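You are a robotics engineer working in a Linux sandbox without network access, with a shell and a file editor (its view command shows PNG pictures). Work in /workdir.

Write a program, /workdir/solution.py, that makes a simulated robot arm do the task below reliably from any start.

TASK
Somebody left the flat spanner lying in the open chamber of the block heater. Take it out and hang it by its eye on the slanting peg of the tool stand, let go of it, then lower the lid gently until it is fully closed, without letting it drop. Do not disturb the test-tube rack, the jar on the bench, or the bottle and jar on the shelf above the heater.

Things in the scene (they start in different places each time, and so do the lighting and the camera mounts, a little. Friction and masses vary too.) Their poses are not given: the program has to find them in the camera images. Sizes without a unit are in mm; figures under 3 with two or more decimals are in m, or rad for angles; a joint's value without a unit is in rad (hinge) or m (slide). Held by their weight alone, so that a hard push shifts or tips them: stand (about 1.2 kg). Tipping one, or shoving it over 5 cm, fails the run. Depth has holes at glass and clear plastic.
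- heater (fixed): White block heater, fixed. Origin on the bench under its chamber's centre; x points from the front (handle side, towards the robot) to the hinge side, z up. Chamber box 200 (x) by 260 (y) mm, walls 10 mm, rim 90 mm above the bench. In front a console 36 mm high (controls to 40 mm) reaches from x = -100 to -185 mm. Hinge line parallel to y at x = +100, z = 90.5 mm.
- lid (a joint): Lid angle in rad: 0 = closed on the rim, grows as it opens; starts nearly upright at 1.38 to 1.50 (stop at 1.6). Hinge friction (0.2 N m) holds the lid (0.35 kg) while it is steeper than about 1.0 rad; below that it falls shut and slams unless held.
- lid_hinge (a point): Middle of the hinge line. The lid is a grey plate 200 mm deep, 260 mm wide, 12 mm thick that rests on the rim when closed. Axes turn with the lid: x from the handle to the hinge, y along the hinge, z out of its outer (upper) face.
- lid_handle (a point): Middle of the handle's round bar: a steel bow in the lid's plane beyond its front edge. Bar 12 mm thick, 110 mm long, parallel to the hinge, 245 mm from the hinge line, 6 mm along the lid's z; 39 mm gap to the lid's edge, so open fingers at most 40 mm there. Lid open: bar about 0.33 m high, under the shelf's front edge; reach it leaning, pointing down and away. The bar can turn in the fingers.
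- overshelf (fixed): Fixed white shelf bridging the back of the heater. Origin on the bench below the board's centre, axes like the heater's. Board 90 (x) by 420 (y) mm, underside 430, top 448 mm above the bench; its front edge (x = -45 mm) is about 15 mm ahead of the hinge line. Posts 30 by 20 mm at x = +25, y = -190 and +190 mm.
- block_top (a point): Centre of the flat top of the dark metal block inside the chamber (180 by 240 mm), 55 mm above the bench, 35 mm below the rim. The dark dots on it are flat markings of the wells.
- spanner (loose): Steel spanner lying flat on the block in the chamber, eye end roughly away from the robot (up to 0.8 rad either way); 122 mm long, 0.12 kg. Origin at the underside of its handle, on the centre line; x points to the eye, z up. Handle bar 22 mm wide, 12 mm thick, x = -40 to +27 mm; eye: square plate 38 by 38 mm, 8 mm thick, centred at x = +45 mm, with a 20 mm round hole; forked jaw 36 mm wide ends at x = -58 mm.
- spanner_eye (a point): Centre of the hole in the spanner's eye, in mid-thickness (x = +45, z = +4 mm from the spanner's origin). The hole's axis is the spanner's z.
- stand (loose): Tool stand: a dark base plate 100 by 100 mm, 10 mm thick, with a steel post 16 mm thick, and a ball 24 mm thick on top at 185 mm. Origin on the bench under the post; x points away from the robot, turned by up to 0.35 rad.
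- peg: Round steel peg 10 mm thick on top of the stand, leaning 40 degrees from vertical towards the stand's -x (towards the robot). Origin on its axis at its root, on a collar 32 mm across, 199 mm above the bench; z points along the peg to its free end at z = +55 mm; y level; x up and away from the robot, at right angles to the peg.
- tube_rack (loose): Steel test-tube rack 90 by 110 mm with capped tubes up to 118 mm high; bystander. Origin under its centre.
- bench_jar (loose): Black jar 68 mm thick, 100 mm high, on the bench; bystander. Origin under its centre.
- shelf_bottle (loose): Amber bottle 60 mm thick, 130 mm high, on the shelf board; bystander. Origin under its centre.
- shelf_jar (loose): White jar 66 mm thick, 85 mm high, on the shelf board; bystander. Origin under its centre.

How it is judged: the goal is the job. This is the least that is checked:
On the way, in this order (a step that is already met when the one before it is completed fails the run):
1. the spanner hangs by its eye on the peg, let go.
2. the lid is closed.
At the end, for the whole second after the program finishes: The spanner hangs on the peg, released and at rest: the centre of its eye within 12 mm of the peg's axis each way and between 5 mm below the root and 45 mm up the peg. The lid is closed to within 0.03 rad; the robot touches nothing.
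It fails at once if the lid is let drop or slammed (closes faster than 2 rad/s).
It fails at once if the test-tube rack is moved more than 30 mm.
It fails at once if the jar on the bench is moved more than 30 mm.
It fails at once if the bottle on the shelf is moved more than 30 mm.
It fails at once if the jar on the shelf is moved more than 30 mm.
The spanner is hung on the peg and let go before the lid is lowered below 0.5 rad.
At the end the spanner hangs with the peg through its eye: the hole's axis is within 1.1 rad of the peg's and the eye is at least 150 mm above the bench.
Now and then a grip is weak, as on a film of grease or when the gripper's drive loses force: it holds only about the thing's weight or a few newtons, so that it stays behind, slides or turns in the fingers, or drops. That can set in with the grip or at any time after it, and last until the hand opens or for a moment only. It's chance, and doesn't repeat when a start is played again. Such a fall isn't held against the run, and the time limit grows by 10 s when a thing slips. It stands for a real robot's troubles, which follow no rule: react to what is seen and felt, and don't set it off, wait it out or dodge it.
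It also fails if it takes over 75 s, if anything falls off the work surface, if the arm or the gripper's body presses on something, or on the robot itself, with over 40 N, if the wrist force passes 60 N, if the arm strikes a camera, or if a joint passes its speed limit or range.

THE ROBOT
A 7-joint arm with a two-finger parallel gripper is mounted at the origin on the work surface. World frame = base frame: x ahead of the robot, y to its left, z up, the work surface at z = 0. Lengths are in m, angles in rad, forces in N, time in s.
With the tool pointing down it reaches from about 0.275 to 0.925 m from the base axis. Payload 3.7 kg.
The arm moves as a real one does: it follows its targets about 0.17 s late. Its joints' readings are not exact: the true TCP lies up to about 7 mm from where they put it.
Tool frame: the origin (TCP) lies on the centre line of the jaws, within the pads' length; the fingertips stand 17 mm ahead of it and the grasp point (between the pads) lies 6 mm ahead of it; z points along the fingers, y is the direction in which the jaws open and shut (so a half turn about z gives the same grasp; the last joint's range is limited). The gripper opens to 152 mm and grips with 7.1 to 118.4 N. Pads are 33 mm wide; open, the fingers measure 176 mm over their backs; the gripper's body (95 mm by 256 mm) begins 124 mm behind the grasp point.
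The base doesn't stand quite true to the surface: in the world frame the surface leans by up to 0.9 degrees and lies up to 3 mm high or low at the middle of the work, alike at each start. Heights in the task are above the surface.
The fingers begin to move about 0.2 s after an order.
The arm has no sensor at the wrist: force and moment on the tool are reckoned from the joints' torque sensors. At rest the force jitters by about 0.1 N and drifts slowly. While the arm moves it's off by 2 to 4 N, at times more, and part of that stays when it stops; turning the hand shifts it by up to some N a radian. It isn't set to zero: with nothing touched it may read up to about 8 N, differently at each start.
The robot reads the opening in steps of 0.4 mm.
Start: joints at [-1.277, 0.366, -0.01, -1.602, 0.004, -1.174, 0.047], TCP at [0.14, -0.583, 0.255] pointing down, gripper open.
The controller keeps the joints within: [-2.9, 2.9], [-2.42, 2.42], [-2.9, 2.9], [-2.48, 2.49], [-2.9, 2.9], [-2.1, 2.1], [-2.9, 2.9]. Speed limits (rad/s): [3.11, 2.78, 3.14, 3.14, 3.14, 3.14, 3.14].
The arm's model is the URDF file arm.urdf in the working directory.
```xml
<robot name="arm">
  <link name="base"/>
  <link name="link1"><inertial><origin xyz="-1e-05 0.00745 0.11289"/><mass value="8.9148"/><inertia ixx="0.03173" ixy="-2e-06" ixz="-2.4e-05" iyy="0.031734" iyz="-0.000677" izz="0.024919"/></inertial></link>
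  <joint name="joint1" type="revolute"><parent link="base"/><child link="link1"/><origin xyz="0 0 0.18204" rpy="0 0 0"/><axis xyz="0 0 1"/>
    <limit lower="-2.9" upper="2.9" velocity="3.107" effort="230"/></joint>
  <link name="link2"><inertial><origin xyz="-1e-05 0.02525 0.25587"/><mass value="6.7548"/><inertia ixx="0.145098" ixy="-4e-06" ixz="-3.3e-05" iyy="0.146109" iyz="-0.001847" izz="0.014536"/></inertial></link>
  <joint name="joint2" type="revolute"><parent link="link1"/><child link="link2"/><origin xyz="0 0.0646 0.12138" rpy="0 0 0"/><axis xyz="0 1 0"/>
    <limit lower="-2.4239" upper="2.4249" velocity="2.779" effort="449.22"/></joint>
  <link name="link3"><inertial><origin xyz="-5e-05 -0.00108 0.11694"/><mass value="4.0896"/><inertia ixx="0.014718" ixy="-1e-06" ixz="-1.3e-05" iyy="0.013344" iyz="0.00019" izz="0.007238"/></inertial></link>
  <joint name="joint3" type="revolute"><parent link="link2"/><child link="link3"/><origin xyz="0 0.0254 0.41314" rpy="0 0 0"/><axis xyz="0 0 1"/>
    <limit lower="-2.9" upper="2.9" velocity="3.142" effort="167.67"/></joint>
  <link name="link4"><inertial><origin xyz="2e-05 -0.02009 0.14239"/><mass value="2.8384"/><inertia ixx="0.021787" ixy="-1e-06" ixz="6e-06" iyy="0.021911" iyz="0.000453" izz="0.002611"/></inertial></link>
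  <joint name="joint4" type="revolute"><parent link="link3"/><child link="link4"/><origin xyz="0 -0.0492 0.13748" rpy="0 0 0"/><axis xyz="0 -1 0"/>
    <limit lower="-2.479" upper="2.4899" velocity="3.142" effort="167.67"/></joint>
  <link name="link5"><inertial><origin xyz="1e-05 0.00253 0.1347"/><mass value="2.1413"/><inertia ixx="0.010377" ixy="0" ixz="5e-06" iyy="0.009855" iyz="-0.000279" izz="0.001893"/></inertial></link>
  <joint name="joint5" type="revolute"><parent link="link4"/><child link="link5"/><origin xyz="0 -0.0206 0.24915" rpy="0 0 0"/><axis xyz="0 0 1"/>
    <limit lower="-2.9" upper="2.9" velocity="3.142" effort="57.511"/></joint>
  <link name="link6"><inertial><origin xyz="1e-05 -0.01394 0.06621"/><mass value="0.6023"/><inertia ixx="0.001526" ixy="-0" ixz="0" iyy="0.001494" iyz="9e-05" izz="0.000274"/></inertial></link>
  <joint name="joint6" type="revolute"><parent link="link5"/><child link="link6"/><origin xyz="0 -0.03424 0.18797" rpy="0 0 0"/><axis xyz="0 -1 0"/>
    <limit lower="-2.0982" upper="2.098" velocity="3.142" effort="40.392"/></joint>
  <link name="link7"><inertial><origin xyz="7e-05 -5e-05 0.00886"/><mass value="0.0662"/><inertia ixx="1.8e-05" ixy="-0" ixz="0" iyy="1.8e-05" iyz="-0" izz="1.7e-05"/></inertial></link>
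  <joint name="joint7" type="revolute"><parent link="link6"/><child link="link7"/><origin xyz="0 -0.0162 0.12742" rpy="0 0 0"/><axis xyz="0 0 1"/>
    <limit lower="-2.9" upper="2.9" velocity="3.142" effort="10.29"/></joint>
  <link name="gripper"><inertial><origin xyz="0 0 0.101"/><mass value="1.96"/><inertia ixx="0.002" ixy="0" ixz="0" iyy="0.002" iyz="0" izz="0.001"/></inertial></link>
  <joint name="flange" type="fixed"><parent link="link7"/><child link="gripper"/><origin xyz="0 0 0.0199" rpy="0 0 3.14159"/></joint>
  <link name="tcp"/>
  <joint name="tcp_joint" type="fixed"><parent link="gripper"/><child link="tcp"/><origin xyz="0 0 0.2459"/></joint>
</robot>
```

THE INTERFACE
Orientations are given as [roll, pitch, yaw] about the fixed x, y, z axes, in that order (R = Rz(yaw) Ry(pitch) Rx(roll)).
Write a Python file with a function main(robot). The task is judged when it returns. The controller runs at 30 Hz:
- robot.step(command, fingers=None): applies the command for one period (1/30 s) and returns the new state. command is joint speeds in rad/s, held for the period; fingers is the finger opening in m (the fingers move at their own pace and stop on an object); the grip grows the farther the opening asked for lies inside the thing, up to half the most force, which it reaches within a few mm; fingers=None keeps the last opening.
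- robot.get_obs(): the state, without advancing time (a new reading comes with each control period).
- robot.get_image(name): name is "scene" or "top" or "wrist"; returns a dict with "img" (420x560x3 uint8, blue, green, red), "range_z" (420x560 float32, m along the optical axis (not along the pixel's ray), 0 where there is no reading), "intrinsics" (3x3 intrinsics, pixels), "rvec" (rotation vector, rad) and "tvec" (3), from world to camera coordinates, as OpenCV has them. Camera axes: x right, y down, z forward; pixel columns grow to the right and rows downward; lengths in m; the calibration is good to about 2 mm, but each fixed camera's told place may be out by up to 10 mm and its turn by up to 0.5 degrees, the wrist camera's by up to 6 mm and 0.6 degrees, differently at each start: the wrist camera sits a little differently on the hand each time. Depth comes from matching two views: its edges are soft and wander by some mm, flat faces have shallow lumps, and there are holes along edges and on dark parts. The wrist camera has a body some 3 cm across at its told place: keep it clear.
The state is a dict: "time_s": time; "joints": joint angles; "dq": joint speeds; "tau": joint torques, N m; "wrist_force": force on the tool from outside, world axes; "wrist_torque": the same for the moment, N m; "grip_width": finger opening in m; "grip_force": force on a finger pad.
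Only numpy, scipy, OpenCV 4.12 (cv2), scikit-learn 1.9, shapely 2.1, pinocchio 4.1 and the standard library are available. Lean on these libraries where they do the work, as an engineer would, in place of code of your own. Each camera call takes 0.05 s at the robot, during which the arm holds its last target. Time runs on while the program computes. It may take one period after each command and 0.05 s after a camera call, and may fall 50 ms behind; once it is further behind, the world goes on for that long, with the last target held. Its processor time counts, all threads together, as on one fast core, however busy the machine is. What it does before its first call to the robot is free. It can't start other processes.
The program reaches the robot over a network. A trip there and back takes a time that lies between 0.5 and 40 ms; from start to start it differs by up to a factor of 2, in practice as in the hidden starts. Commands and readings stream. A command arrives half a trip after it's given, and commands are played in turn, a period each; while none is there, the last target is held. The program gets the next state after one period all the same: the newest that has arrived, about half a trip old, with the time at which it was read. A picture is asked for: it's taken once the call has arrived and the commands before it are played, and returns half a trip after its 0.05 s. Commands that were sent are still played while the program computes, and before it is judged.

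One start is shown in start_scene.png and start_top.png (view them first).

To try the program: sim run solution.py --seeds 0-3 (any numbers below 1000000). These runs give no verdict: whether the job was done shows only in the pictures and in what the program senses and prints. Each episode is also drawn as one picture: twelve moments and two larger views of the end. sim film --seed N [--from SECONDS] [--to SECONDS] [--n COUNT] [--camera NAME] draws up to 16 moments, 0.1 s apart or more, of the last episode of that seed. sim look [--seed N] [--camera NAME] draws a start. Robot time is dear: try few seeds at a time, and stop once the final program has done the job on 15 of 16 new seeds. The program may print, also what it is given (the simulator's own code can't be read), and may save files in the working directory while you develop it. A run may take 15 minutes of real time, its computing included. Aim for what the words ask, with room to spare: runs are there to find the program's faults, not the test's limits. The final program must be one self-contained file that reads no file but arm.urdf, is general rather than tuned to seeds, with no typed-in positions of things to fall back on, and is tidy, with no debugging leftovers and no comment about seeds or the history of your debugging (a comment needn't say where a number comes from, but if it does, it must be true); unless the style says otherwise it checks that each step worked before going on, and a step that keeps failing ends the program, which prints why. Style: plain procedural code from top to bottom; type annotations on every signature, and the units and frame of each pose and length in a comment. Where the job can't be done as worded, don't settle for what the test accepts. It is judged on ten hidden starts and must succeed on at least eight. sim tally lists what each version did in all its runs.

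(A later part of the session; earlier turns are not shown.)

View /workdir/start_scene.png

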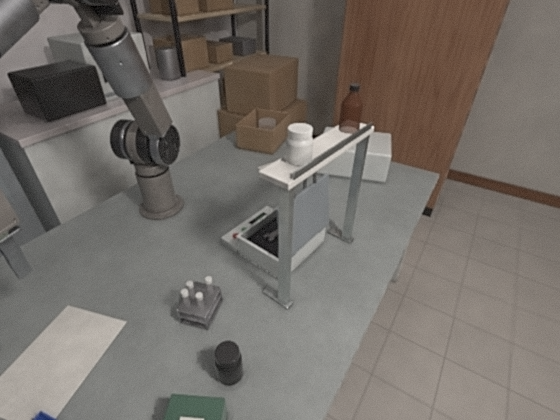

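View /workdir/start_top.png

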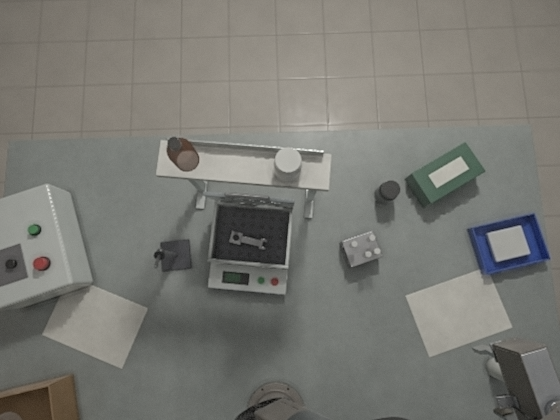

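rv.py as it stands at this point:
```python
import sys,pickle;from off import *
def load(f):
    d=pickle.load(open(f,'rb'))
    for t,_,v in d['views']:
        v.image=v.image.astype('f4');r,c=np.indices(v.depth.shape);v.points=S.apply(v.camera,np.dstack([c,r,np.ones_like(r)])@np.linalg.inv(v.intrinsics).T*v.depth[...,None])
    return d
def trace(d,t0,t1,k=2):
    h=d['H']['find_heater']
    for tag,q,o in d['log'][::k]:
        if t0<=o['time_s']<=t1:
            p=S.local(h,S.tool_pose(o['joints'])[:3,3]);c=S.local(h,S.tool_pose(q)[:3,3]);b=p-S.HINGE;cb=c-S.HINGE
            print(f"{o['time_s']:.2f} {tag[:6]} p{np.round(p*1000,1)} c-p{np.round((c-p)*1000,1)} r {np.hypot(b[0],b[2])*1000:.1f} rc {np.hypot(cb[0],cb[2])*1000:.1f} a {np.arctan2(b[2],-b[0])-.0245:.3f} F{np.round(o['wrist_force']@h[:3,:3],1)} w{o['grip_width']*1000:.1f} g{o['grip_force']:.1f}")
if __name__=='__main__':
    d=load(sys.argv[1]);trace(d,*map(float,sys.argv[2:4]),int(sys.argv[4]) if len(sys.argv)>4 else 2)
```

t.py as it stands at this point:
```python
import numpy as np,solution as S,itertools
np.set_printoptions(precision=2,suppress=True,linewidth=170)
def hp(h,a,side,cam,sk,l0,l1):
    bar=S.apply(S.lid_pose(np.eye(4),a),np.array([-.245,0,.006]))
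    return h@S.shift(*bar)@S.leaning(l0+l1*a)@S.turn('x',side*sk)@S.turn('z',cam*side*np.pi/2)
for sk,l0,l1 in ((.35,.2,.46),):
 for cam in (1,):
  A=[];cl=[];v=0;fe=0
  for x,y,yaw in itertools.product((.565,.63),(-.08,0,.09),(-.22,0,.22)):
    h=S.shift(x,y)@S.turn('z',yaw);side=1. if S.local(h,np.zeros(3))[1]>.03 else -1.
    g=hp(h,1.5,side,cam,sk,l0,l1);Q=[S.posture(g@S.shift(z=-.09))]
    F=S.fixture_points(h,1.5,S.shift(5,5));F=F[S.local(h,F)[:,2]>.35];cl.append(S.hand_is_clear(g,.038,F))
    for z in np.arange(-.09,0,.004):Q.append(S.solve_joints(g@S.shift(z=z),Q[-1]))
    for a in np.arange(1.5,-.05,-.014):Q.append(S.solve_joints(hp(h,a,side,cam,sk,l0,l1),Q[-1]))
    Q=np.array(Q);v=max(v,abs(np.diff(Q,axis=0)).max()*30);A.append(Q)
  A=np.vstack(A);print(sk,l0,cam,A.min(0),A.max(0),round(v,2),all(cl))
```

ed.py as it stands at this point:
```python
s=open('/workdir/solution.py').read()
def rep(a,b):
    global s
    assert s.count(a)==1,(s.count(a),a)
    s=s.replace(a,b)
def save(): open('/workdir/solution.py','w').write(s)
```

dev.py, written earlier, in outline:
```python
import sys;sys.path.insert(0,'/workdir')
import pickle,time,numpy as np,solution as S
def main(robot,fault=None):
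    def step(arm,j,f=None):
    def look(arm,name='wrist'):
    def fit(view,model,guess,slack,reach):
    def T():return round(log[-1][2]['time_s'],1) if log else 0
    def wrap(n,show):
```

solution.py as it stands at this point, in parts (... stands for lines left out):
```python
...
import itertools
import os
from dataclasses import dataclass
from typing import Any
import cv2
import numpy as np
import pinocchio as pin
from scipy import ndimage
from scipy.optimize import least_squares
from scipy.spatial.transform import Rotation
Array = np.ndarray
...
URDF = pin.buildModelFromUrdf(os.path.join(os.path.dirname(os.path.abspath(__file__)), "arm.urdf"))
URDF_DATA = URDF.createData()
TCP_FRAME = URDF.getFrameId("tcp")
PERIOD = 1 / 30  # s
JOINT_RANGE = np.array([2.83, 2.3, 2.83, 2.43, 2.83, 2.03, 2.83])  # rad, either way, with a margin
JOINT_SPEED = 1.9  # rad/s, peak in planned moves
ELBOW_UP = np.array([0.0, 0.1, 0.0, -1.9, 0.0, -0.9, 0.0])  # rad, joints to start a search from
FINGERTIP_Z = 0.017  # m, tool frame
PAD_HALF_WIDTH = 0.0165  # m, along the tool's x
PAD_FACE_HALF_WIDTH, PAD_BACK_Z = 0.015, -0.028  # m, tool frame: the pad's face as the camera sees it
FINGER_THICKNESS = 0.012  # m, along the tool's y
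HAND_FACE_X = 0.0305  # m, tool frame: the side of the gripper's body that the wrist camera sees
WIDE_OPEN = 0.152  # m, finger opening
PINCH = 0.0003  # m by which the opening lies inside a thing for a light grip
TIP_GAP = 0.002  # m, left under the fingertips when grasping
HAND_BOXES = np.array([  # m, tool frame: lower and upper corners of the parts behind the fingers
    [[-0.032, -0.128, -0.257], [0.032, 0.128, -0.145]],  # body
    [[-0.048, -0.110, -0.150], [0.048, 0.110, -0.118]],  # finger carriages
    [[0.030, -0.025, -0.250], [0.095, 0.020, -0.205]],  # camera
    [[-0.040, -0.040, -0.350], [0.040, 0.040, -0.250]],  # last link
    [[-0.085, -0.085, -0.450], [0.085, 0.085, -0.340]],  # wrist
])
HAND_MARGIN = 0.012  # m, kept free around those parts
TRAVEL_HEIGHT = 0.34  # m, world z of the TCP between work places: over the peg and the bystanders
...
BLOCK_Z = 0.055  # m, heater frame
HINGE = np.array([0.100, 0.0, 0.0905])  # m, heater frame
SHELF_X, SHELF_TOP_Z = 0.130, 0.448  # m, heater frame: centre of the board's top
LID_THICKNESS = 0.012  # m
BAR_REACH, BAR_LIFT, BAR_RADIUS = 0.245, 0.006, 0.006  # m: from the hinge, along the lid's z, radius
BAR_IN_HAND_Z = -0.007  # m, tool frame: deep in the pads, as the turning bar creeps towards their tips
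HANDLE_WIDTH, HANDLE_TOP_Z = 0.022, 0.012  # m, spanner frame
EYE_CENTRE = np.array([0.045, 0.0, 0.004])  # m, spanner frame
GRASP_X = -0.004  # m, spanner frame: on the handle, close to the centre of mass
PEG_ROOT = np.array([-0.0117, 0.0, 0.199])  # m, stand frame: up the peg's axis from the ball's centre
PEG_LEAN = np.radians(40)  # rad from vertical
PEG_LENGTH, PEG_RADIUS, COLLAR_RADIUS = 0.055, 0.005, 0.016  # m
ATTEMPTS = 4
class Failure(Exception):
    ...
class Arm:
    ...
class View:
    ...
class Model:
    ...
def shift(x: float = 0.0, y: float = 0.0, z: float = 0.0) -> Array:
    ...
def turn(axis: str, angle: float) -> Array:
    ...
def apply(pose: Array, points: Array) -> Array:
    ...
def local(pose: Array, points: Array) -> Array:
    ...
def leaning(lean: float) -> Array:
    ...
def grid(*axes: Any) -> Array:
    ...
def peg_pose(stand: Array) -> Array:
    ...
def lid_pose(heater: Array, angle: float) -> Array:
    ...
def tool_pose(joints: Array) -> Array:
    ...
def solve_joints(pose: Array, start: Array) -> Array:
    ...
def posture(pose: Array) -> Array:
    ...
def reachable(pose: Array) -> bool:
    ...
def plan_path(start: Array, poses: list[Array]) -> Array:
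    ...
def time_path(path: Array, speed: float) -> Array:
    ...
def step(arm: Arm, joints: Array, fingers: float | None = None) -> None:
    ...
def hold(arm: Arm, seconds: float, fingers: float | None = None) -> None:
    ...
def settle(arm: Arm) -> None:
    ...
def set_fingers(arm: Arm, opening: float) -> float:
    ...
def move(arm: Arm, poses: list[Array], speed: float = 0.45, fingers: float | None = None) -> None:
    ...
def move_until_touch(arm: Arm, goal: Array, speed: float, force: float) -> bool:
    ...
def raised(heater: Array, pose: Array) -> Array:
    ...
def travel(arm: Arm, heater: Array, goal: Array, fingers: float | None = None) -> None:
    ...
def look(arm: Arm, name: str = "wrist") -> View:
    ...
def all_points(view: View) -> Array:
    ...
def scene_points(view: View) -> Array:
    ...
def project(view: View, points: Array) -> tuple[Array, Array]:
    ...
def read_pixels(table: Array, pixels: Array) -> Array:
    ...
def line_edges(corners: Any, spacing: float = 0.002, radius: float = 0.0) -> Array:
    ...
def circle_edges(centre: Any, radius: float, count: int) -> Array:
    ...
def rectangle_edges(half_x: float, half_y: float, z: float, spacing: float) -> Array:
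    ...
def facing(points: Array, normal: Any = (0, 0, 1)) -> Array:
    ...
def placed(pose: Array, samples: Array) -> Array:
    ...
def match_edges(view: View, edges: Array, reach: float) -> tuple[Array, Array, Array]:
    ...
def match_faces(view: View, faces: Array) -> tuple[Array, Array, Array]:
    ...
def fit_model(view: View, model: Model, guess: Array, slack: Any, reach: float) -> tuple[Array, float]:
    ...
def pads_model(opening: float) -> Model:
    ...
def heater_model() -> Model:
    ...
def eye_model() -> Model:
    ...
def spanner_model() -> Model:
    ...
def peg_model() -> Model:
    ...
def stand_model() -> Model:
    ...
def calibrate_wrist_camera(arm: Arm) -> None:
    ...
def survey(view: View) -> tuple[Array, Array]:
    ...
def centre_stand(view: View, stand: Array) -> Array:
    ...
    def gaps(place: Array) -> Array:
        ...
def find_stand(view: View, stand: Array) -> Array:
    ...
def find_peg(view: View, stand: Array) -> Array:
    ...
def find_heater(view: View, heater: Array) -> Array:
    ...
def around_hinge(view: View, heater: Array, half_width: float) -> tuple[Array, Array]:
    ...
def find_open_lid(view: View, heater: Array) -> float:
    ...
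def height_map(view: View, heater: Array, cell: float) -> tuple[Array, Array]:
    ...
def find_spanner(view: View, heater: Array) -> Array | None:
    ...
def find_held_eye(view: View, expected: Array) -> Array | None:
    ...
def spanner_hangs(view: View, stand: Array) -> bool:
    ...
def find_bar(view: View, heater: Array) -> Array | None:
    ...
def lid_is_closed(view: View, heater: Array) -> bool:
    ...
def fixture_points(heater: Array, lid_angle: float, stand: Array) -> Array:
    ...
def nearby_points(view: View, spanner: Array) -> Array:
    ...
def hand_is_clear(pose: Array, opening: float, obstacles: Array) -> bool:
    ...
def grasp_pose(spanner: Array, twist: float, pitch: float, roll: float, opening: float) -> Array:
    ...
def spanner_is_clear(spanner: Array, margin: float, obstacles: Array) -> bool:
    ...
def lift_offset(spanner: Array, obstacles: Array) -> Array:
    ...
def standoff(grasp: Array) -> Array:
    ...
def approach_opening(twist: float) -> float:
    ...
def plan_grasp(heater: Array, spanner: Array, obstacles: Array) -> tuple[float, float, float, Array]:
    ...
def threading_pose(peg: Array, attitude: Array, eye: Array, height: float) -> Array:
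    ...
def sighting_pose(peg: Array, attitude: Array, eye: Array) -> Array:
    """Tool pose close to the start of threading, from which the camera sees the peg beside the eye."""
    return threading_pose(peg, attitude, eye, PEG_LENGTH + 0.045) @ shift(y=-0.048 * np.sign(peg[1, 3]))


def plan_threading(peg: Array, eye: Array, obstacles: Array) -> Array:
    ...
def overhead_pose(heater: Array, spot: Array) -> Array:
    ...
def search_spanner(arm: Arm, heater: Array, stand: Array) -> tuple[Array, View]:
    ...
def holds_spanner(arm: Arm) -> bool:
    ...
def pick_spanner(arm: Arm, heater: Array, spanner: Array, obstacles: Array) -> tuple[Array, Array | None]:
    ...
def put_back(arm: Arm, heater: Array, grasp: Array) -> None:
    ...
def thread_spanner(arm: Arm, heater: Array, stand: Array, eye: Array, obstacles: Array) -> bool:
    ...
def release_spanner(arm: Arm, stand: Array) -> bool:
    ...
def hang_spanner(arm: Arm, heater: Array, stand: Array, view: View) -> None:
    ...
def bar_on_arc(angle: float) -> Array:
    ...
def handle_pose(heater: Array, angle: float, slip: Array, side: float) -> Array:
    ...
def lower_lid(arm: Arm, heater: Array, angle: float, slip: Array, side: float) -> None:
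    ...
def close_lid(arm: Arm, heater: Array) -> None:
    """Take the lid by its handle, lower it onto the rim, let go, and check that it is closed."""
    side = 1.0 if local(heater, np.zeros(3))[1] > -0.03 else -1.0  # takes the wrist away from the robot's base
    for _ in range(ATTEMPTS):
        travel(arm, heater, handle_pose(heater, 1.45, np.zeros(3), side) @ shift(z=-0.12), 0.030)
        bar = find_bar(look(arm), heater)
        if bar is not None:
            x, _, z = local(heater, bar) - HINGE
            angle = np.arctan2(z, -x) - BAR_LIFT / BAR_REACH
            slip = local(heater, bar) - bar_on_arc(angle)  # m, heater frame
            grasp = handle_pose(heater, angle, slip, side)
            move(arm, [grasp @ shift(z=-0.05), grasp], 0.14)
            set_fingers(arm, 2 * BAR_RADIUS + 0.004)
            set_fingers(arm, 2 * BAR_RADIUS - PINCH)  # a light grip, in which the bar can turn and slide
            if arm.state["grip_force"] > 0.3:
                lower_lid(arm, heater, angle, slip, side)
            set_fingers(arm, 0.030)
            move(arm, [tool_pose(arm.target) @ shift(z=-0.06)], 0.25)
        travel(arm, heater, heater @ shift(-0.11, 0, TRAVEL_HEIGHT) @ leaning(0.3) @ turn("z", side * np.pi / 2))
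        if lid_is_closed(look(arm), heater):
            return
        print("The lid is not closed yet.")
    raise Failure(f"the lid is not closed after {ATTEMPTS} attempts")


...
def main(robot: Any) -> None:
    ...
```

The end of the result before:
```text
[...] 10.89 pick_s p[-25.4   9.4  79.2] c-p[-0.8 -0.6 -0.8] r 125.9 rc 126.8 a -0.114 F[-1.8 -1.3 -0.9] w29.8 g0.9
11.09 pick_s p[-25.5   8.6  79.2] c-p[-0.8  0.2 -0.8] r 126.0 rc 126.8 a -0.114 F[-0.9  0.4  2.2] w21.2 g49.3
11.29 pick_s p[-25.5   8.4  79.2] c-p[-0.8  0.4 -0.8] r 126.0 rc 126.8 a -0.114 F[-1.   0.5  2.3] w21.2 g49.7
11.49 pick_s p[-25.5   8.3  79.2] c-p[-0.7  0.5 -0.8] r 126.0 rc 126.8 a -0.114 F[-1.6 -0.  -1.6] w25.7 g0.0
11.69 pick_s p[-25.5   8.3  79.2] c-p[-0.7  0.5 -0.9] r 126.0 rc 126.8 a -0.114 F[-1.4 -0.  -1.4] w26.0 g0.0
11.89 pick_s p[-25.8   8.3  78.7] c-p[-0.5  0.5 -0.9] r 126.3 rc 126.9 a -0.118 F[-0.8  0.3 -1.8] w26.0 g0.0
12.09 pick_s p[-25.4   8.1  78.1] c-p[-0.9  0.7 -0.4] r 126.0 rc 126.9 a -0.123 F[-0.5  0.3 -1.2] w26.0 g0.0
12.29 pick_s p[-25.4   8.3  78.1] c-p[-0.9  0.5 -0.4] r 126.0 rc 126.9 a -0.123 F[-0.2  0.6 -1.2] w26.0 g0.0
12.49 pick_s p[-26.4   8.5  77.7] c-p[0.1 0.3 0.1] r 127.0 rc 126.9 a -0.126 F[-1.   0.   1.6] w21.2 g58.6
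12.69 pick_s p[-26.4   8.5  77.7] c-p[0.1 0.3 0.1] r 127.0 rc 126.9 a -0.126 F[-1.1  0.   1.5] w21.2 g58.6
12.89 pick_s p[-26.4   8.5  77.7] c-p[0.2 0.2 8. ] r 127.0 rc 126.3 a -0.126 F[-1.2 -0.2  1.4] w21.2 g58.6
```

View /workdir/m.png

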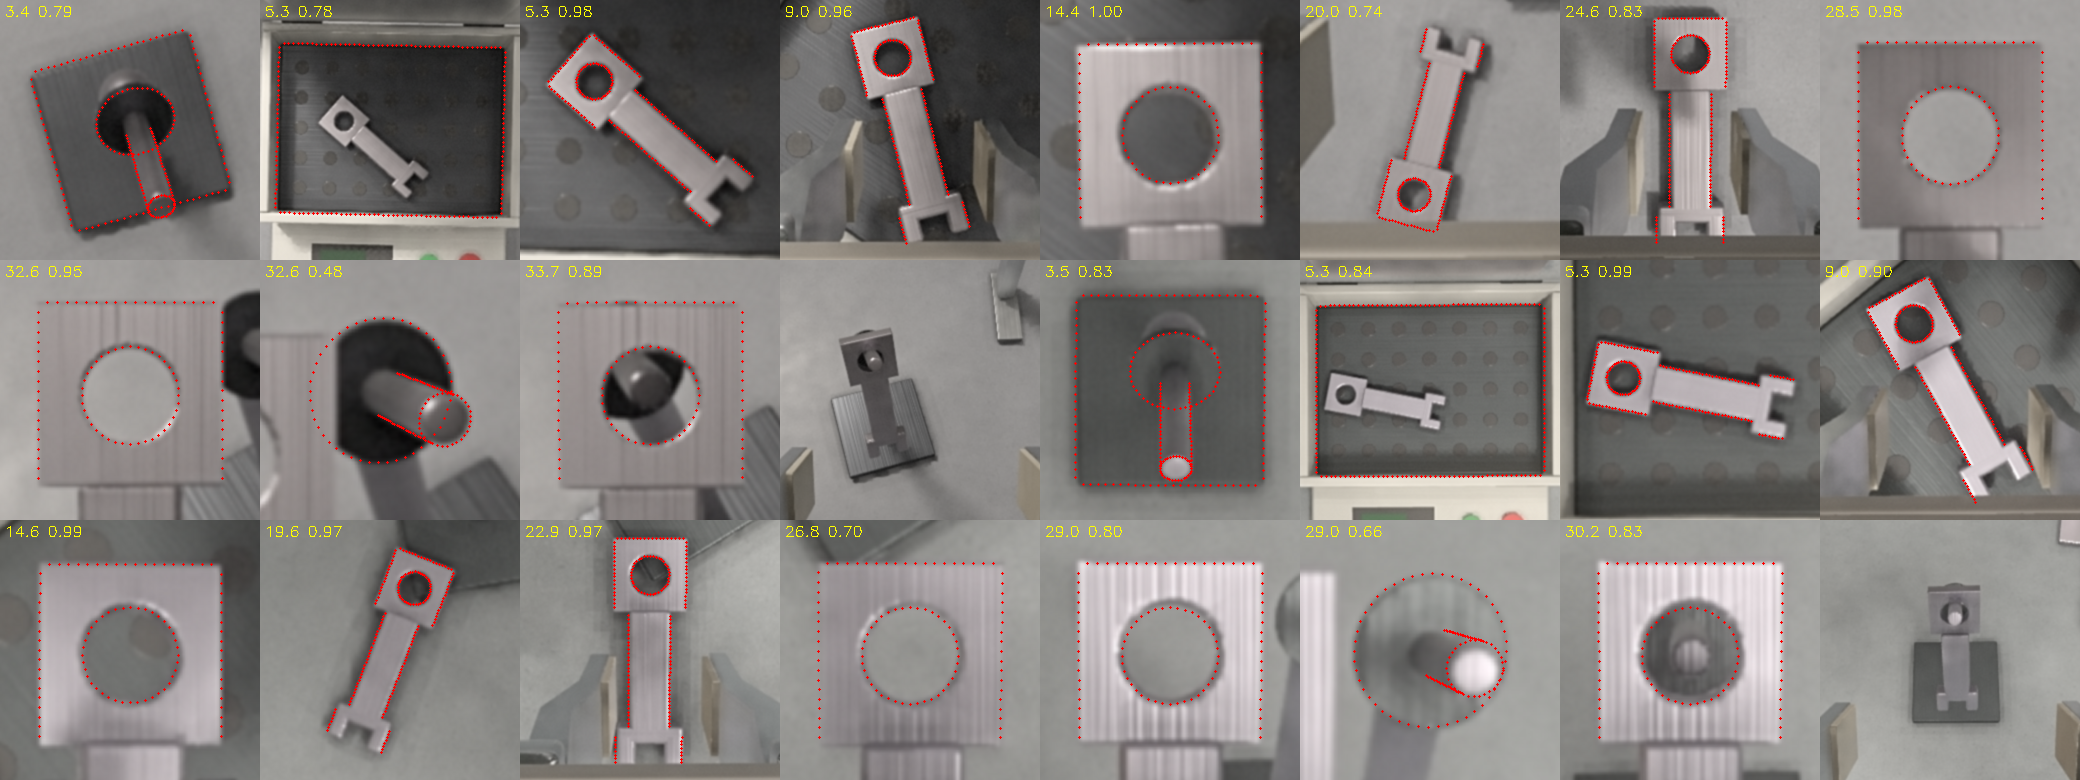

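```bash
cd /workdir; cat > t.py <<'E'
from rv import *
np.set_printoptions(precision=1,suppress=True,linewidth=170)
for f,a,b in (('data/r_20365_606.pkl',39.3,43.6),('data/r_20326_570.pkl',43.3,46.5)):
  d=pickle.load(open(f,'rb'));L=[l for l in d['log'] if a<l[2]['time_s']<b];q0=[l for l in L if l[0]=='lower_lid'][0][1]
  for t,q,o in L[::5]:print(round(o['time_s'],2),(q-q0)*1000,(o['joints']-q0)*1000,o['wrist_force'])
E
python3 t.py
```

```text
39.33 [ 42.9 -36.1  -0.   -2.9  59.9 -36.1 -40.5] [ 89.5 -72.3  -0.7   1.5 121.3 -79.2 -81.9] [0.3 2.4 0. ]
39.5 [ 8.2 -7.1 -0.  -0.7 11.6 -6.8 -7.8] [ 48.1 -40.7  -0.7   0.8  67.9 -42.  -46.6] [-0.3  1.2  0.2]
39.67 [-0.1  0.1 -0.   0.  -0.3  0.   0.3] [ 13.5 -11.7  -0.7   0.8  21.9 -13.1 -15.5] [-0.2  1.7  0.4]
39.83 [-0.1  0.1 -0.   0.  -0.3  0.   0.3] [ 0.8 -1.1 -0.7  0.8  3.4 -2.2 -2.7] [ 0.5  1.8 -0.1]
40.0 [-0.1  0.1 -0.   0.  -0.3  0.   0.3] [ 0.1 -0.9 -0.7  0.8 -0.1 -0.2 -0.1] [-0.7  3.   0.5]
40.17 [-0.1  0.1 -0.   0.  -0.3  0.   0.3] [ 0.1 -0.9 -0.6  0.8 -0.5  0.   0.3] [-0.5  3.1  0.5]
40.33 [-0.1  0.1 -0.   0.  -0.3  0.   0.3] [ 0.1 -0.9 -0.7  0.8 -0.5  0.   0.3] [-0.6  2.9  0.8]
40.5 [-0.1  0.1 -0.   0.  -0.3  0.   0.3] [ 0.1 -0.9 -0.6  0.8 -0.5  0.   0.3] [-0.6  2.7  0.7]
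40.67 [-0.1  0.1 -0.   0.  -0.3  0.   0.3] [ 0.1 -0.9 -0.6  0.8 -0.5  0.   0.3] [-0.5  2.8  0.9]
40.83 [-0.1  0.1 -0.   0.  -0.3  0.   0.3] [ 0.1 -0.9 -0.6  0.8 -0.5  0.   0.3] [-0.6  2.8  0.7]
41.0 [0. 0. 0. 0. 0. 0. 0.] [ 0.1 -0.9 -0.6  0.7 -0.4  0.1  0.3] [-0.8  2.7 -3.2]
41.17 [ 1.7 -2.1  0.  -0.7  7.  -0.8 -6.2] [ 0.1 -0.9 -0.5  0.7 -0.4  0.   0.3] [-0.8  0.5 -3.6]
41.33 [  5.5  -6.8   0.   -2.2  22.5  -2.6 -20.1] [ 0.  -0.9 -0.3  0.7 -0.1 -0.1 -3.6] [-0.4 -1.  -3.5]
41.5 [ 10.2 -12.9   0.   -3.6  42.   -5.2 -37.8] [  0.2  -1.3   0.5   1.6   7.9  -0.9 -17.4] [ 1.1  6.6 32.9]
41.67 [ 10.7 -14.4   0.   -2.4  45.2  -6.1 -41.5] [  1.8  -5.9   1.4   1.4  24.1  -1.  -32.3] [ 0.4  5.7 28.4]
41.83 [ 11.3 -15.8   0.   -1.6  48.4  -6.8 -45.1] [  2.9  -7.9   1.4   1.4  31.3  -0.9 -39. ] [ 2.1  6.7 25.8]
42.0 [ 12.7 -18.1   0.   -1.1  54.7  -8.  -51.4] [  3.6  -9.    1.7   1.3  35.9  -1.7 -43.4] [ 0.3  7.3 25. ]
42.17 [ 15.2 -21.7   0.   -1.2  65.6  -9.9 -61.7] [  4.8 -10.9   1.7   1.3  42.8  -2.1 -49.6] [-0.3  7.5 22. ]
42.33 [ 19.6 -27.4   0.   -2.2  83.4 -13.  -77.8] [  7.1 -13.8   1.7   1.2  54.2  -3.2 -59.4] [ 1.4  6.1 18.5]
42.5 [ 26.  -35.    0.   -4.3 108.4 -17.4 -99.9] [ 10.9 -18.5   1.7   1.   72.6  -5.3 -74.6] [ 1.5  4.7 10.7]
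42.67 [  34.3  -44.3    0.    -7.6  139.7  -23.3 -126.9] [ 16.6 -25.1   1.7  -0.2  97.2  -8.9 -95.5] [1.1 3.  8. ]
42.83 [  44.4  -55.     0.   -11.9  177.1  -30.9 -158.6] [  24.5  -34.1    1.7   -3.4  127.5  -14.3 -121.6] [1.6 4.9 8. ]
43.0 [  56.   -66.6    0.   -17.2  219.   -40.1 -193.2] [  34.2  -44.4    1.7   -7.9  164.3  -21.1 -152.3] [2.  4.7 4.6]
43.17 [  67.5  -77.     0.   -23.1  259.3  -49.4 -225.4] [  47.6  -57.7    1.7  -15.   209.6  -31.4 -186.7] [ 2.5  4.  -6.6]
43.33 [  78.3  -85.7    0.   -29.3  296.7  -58.3 -254.4] [  62.6  -72.5    1.6  -22.7  252.6  -44.9 -219.6] [  4.5   1.8 -12.5]
43.5 [  88.4  -93.     0.   -35.7  331.7  -66.5 -280.6] [  75.5  -84.     1.6  -28.3  290.6  -56.5 -249.4] [  6.3  -0.4 -11.1]
43.33 [-4.6 -5.4  0.  -0.3 -5.2 -5.7  3.9] [-34.3 -39.1   0.7   0.2 -37.3 -43.8  28.8] [-0.1 -0.2  0.6]
43.49 [ 0.   0.1  0.   0.1  0.3  0.1 -0.3] [ -8.7  -9.6   0.7   0.2 -10.7 -12.1   8.8] [0.9 0.2 0.7]
43.66 [ 0.   0.1  0.   0.1  0.3  0.1 -0.3] [-0.8 -1.1  0.7  0.2 -1.6 -1.9  1.5] [-0.4 -1.2  0.1]
43.83 [ 0.   0.1  0.   0.1  0.3  0.1 -0.3] [-0.4 -1.1  0.7  0.2 -0.1 -0.1  0.1] [-1.7 -0.5 -0.1]
43.99 [ 0.   0.1  0.   0.1  0.3  0.1 -0.3] [-0.4 -1.1  0.7  0.2  0.1  0.1 -0.2] [-1.5 -0.2  0.3]
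44.16 [ 0.   0.1  0.   0.1  0.3  0.1 -0.3] [-0.4 -1.1  0.7  0.2  0.1  0.1 -0.2] [-1.4  0.   0. ]
44.33 [ 0.   0.1  0.   0.1  0.3  0.1 -0.3] [-0.4 -1.1  0.7  0.2  0.1  0.1 -0.2] [-1.4  0.1  0.3]
44.49 [ 0.   0.1  0.   0.1  0.3  0.1 -0.3] [-0.4 -1.1 -0.5  0.2  0.1  0.1 -0.2] [-2.1 -0.8 -0.1]
44.66 [ 0.   0.1  0.   0.1  0.3  0.1 -0.3] [-0.4 -1.1 -0.6  0.1  0.   0.1 -0.2] [-1.7 -0.9 -4.9]
44.83 [-0.  -0.2 -0.  -0.1 -0.5 -0.1  0.5] [-0.4 -0.5 -0.6  0.3  0.3 -0.  -0.2] [-2.9 -0.5  7.1]
44.99 [-0.5 -2.7 -0.  -1.4 -7.  -1.6  7. ] [-0.4 -0.5 -0.6  0.3  0.2 -0.  -0.2] [-3.1 -0.5  7.1]
45.16 [ -1.4  -7.6  -0.   -4.  -19.6  -4.6  19.7] [-0.4 -0.5 -0.6  0.3  0.2 -0.   3. ] [-2.4 -0.9  6.3]
45.33 [ -2.9 -14.7  -0.   -7.8 -38.4  -9.3  38.3] [-0.3 -0.5 -0.5  0.5 -5.1 -0.3 15. ] [-1.9  4.7 14.7]
45.49 [ -4.9 -23.8  -0.  -13.1 -62.5 -15.7  62. ] [ -0.4  -4.3  -0.6  -0.9 -23.8  -3.1  33. ] [-1.   1.8 14.5]
45.66 [ -7.5 -34.3  -0.  -20.  -91.1 -23.7  89.6] [ -0.5 -13.2  -0.7  -6.  -48.1  -6.6  56. ] [-0.9 -1.5 12.6]
45.83 [ -10.5  -45.2   -0.   -28.4 -122.5  -32.9  119.1] [ -0.5 -23.2  -0.8 -13.1 -77.2 -11.9  83. ] [ 0.1 -4.3  8. ]
45.99 [ -13.6  -54.9   -0.   -37.4 -152.4  -41.9  146.4] [  -0.5  -33.6   -1.9  -21.9 -108.6  -19.9  111.6] [ 0.4 -6.6  3.9]
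46.16 [ -16.7  -63.1   -0.   -46.6 -180.4  -50.3  171.1] [  -3.2  -43.5   -1.9  -31.4 -140.   -30.4  139.7] [ 0.8 -3.5  0.7]
46.33 [ -19.5  -69.5   -0.   -56.1 -206.3  -57.8  193.1] [ -10.   -56.5   -1.8  -44.3 -173.7  -45.4  166.4] [ 4.4  0.5 -7.9]
46.49 [ -21.8  -73.6   -0.   -65.  -228.1  -63.4  210.8] [ -16.1  -67.1   -1.8  -54.8 -200.7  -56.8  189.2] [ 6.7  3.9 -9. ]
```

```bash
cd /workdir; python3 - <<'E'
from ed import *
rep('''            grasp = handle_pose(heater, angle, slip, side)
            move(arm, [grasp @ shift(z=-0.05), grasp], 0.14)
            set_fingers(arm, 2 * BAR_RADIUS + 0.004)
''','''            # The joints stick briefly when they reverse, so they start down the arc with the fingers open.
            beyond = handle_pose(heater, angle + 0.03, slip, side)
            move(arm, [beyond @ shift(z=-0.05), beyond], 0.14)
            move(arm, [handle_pose(heater, angle, slip, side)], 0.025)
            set_fingers(arm, 2 * BAR_RADIUS + 0.004)
''')
rep("@ shift(z=-0.12), 0.030)","@ shift(z=-0.12), 0.032)")
rep("-0.048 * np.sign","-0.062 * np.sign")
save()
E
python3 mc.py
cat > f_d.py <<'E'
import sys;sys.path.insert(0,'/workdir')
import dev,solution as S
f=S.find_held_eye;c=[0]
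def g(v,e):
    c[0]+=1
    return None if c[0]==2 else f(v,e)
S.find_held_eye=g
def main(robot):dev.main(robot)
E
sim run f_d.py --seeds 6;  sim run dev.py --seeds 7-9
```

```text
chamber Counter({'ok': 120}) [0.01  0.046] [[ 8. 12. 20.]
 [ 3.  6. 12.]]
anychamber Counter({'ok': 115, 'grasp': 5}) [0.014 0.059] [[12. 20. 25.]
 [ 3.  9. 12.]]
stand Counter({'ok': 120}) [0.004 0.069] [[ 0.  4. 16.]
 [ 0.  3.  9.]]
seed 6: ran (65.58 s, 0.52 s of it while the program computed)
  peaks (forces smoothed over 0.04 s; joint_speed as a share of its limit): {'wrist_N': 25.11, 'joint_speed': 0.61}
  printed:
    3.5 find_stand (array([ 0.4728,  0.2973, -0.003 ]), np.float64(0.18), 0.82)
    5.3 find_heater (array([ 0.5893, -0.0279,  0.0003]), np.float64(-0.05), 0.74)
    5.3 find_spanner (array([-0.0244, -0.0301,  0.0549]), np.float64(1.09), [0.97, 0.66, 0.97, 0.63])
    5.3 plan_grasp (-0.5, array([ 4., -3.]), array([0.006, 0.   ]))
    14.3 find_held_eye (array([48.193 , -0.6276, 21.1003]), np.float64(3.4), 0.94)
    14.3 pick_spanner 0.98
    14.3 plan_threading [ 12. -30.]
    17.3 find_held_eye None
    The spanner sits badly in the fingers or does not go onto the peg: laying it down again.
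    23.8 move_until_touch (False, array([ 0.6828, -0.3138,  0.8   ]))
    27.6 find_spanner (array([-0.0238, -0.0318,  0.0545]), np.float64(0.59), [0.98, 0.99, 0.61, 0.98])
    27.6 plan_grasp (0, array([ 4., -3.]), array([0.006, 0.   ]))
    36.7 find_held_eye (array([48.5124, -0.7099, 21.4159]), np.float64(6.4), 1.0)
    36.7 pick_spanner 0.91
    36.7 plan_threading [ 16. -15.]
    39.5 find_held_eye (array([47.7674, -0.6584, 21.6079]), np.float64(5.6), 0.85)
    39.5 find_peg (array([ 0.4106,  0.484 , -0.6853]), 0.66)
    39.5 plan_threading [ 16. -15.]
    40.7 find_held_eye (array([48.0331, -0.5305, 21.8692]), np.float64(5.6), 0.94)
    42.8 move_until_touch (False, array([0.4301, 0.0935, 0.6812]))
    44.2 move_until_touch (False, array([0.471 , 0.1575, 0.7762]))
    46.5 spanner_hangs True
    The spanner hangs on the peg.
    49.1 find_bar (np.float64(0.2455), np.float64(1.461))
    60.6 lower_lid done
    64.2 lid_is_closed True
    The lid is closed.
    peakF {'': 7, 'pick_spanner': 9, 'thread_spanner': 9, 'put_back': 8, 'search_spanner': 8, 'release_spanner': 6, 'close_lid': 7, 'lower_lid': 26}
    /workdir/data/r_20473_589.pkl
seed 6 drawn, picture: /workdir/pics/film_20_6.png
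1 run
seed 7: ran (42.86 s, 0.33 s of it while the program computed)
  peaks (forces smoothed over 0.04 s; joint_speed as a share of its limit): {'wrist_N': 24.19, 'joint_speed': 0.61}
  printed:
    2.0 find_stand (array([ 0.4916, -0.3302,  0.0005]), np.float64(-0.33), 0.76)
    4.1 find_heater (array([ 0.5931,  0.058 , -0.0043]), np.float64(-0.11), 0.89)
    4.1 find_spanner (array([-0.0139,  0.0293,  0.0549]), np.float64(1.98), [0.98, 0.98, 0.69, 0.69])
    4.1 plan_grasp (0.5, array([-20.,   0.]), array([0., 0.]))
    13.8 find_held_eye (array([55.6774, -0.4723,  1.5586]), np.float64(-19.8), 0.81)
    13.8 pick_spanner 0.97
    13.8 plan_threading [0. 0.]
    16.5 find_held_eye (array([52.4224, -0.3411,  2.3225]), np.float64(-18.7), 0.78)
    16.5 find_peg (array([ 0.2887,  1.0061, -0.1024]), 0.77)
    16.5 plan_threading [0. 0.]
    17.8 find_held_eye (array([52.0348, -0.573 ,  2.3158]), np.float64(-14.9), 0.0)
    19.9 move_until_touch (False, array([-0.2263,  0.0182,  0.2166]))
    21.4 move_until_touch (False, array([ 0.3074, -0.353 ,  0.7637]))
    24.3 spanner_hangs True
    The spanner hangs on the peg.
    27.0 find_bar (np.float64(0.2484), np.float64(1.41))
    38.0 lower_lid done
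    41.5 lid_is_closed True
    The lid is closed.
    peakF {'': 5, 'pick_spanner': 7, 'thread_spanner': 8, 'release_spanner': 6, 'close_lid': 10, 'lower_lid': 22}
    /workdir/data/r_20502_593.pkl
seed 8: ran (44.17 s, 0.35 s of it while the program computed)
  peaks (forces smoothed over 0.04 s; joint_speed as a share of its limit): {'wrist_N': 21.06, 'joint_speed': 0.61}
  printed:
    3.5 find_stand (array([ 0.4741,  0.3064, -0.0065]), np.float64(-0.35), 0.75)
    5.2 find_heater (array([ 0.5832,  0.0708, -0.005 ]), np.float64(0.11), 0.87)
    5.2 find_spanner (array([-0.0226,  0.0095,  0.0549]), np.float64(1.44), [0.98, 0.66, 0.98, 0.71])
    5.2 plan_grasp (-0.5, array([ 8., -6.]), array([0., 0.]))
    14.4 find_held_eye (array([48.3566,  0.0627, 24.174 ]), np.float64(7.3), 0.29)
    14.4 pick_spanner 0.98
    14.4 plan_threading [0. 0.]
    17.7 find_held_eye (array([48.3417,  0.1777, 24.6387]), np.float64(8.2), 0.76)
    17.7 find_peg (array([ 0.6718,  0.1868, -0.0892]), 0.62)
    17.7 plan_threading [0. 0.]
    19.0 find_held_eye (array([48.5695,  0.3217, 25.0598]), np.float64(7.1), 0.94)
    21.1 move_until_touch (False, array([0.3197, 0.312 , 0.603 ]))
    22.6 move_until_touch (False, array([0.3246, 0.3553, 0.6516]))
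    24.9 spanner_hangs True
    The spanner hangs on the peg.
    27.5 find_bar (np.float64(0.2471), np.float64(1.492))
    39.2 lower_lid done
    42.8 lid_is_closed True
    The lid is closed.
    peakF {'': 8, 'pick_spanner': 10, 'thread_spanner': 10, 'release_spanner': 7, 'close_lid': 7, 'lower_lid': 24}
    /workdir/data/r_20504_583.pkl
seed 9: stopped at 26.05 s: the force at the wrist passed 60 N (26.05 s, 0.61 s of it while the program computed)
  peaks (forces smoothed over 0.04 s; joint_speed as a share of its limit): {'wrist_N': 60.86, 'joint_speed': 0.61}
  printed:
    2.0 find_stand (array([ 0.5233, -0.318 ,  0.0025]), np.float64(0.26), 0.77)
    3.8 find_heater (array([ 0.6065, -0.0396, -0.0012]), np.float64(0.11), 0.88)
    3.8 find_spanner (array([-0.0214,  0.0208,  0.0547]), np.float64(1.59), [0.95, 0.61, 0.95, 0.63])
    3.8 plan_grasp (0.5, array([-15., -12.]), array([-0.006,  0.   ]))
    15.1 pick_spanner 0.84
    The spanner is not in the fingers.
    17.5 find_spanner (array([-0.0014,  0.0331,  0.0552]), np.float64(1.81), [0.99, 0.98, 0.65, 0.65])
    17.5 plan_grasp (0.5, array([-20.,  -9.]), array([-0.006,  0.   ]))
    peakF {'': 6, 'pick_spanner': 66, 'search_spanner': 6}
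    /workdir/data/r_20493_606.pkl
seed 7 drawn, picture: /workdir/pics/film_23_7.png
seed 8 drawn, picture: /workdir/pics/film_23_8.png
seed 9 drawn, picture: /workdir/pics/film_23_9.png
3 run
```

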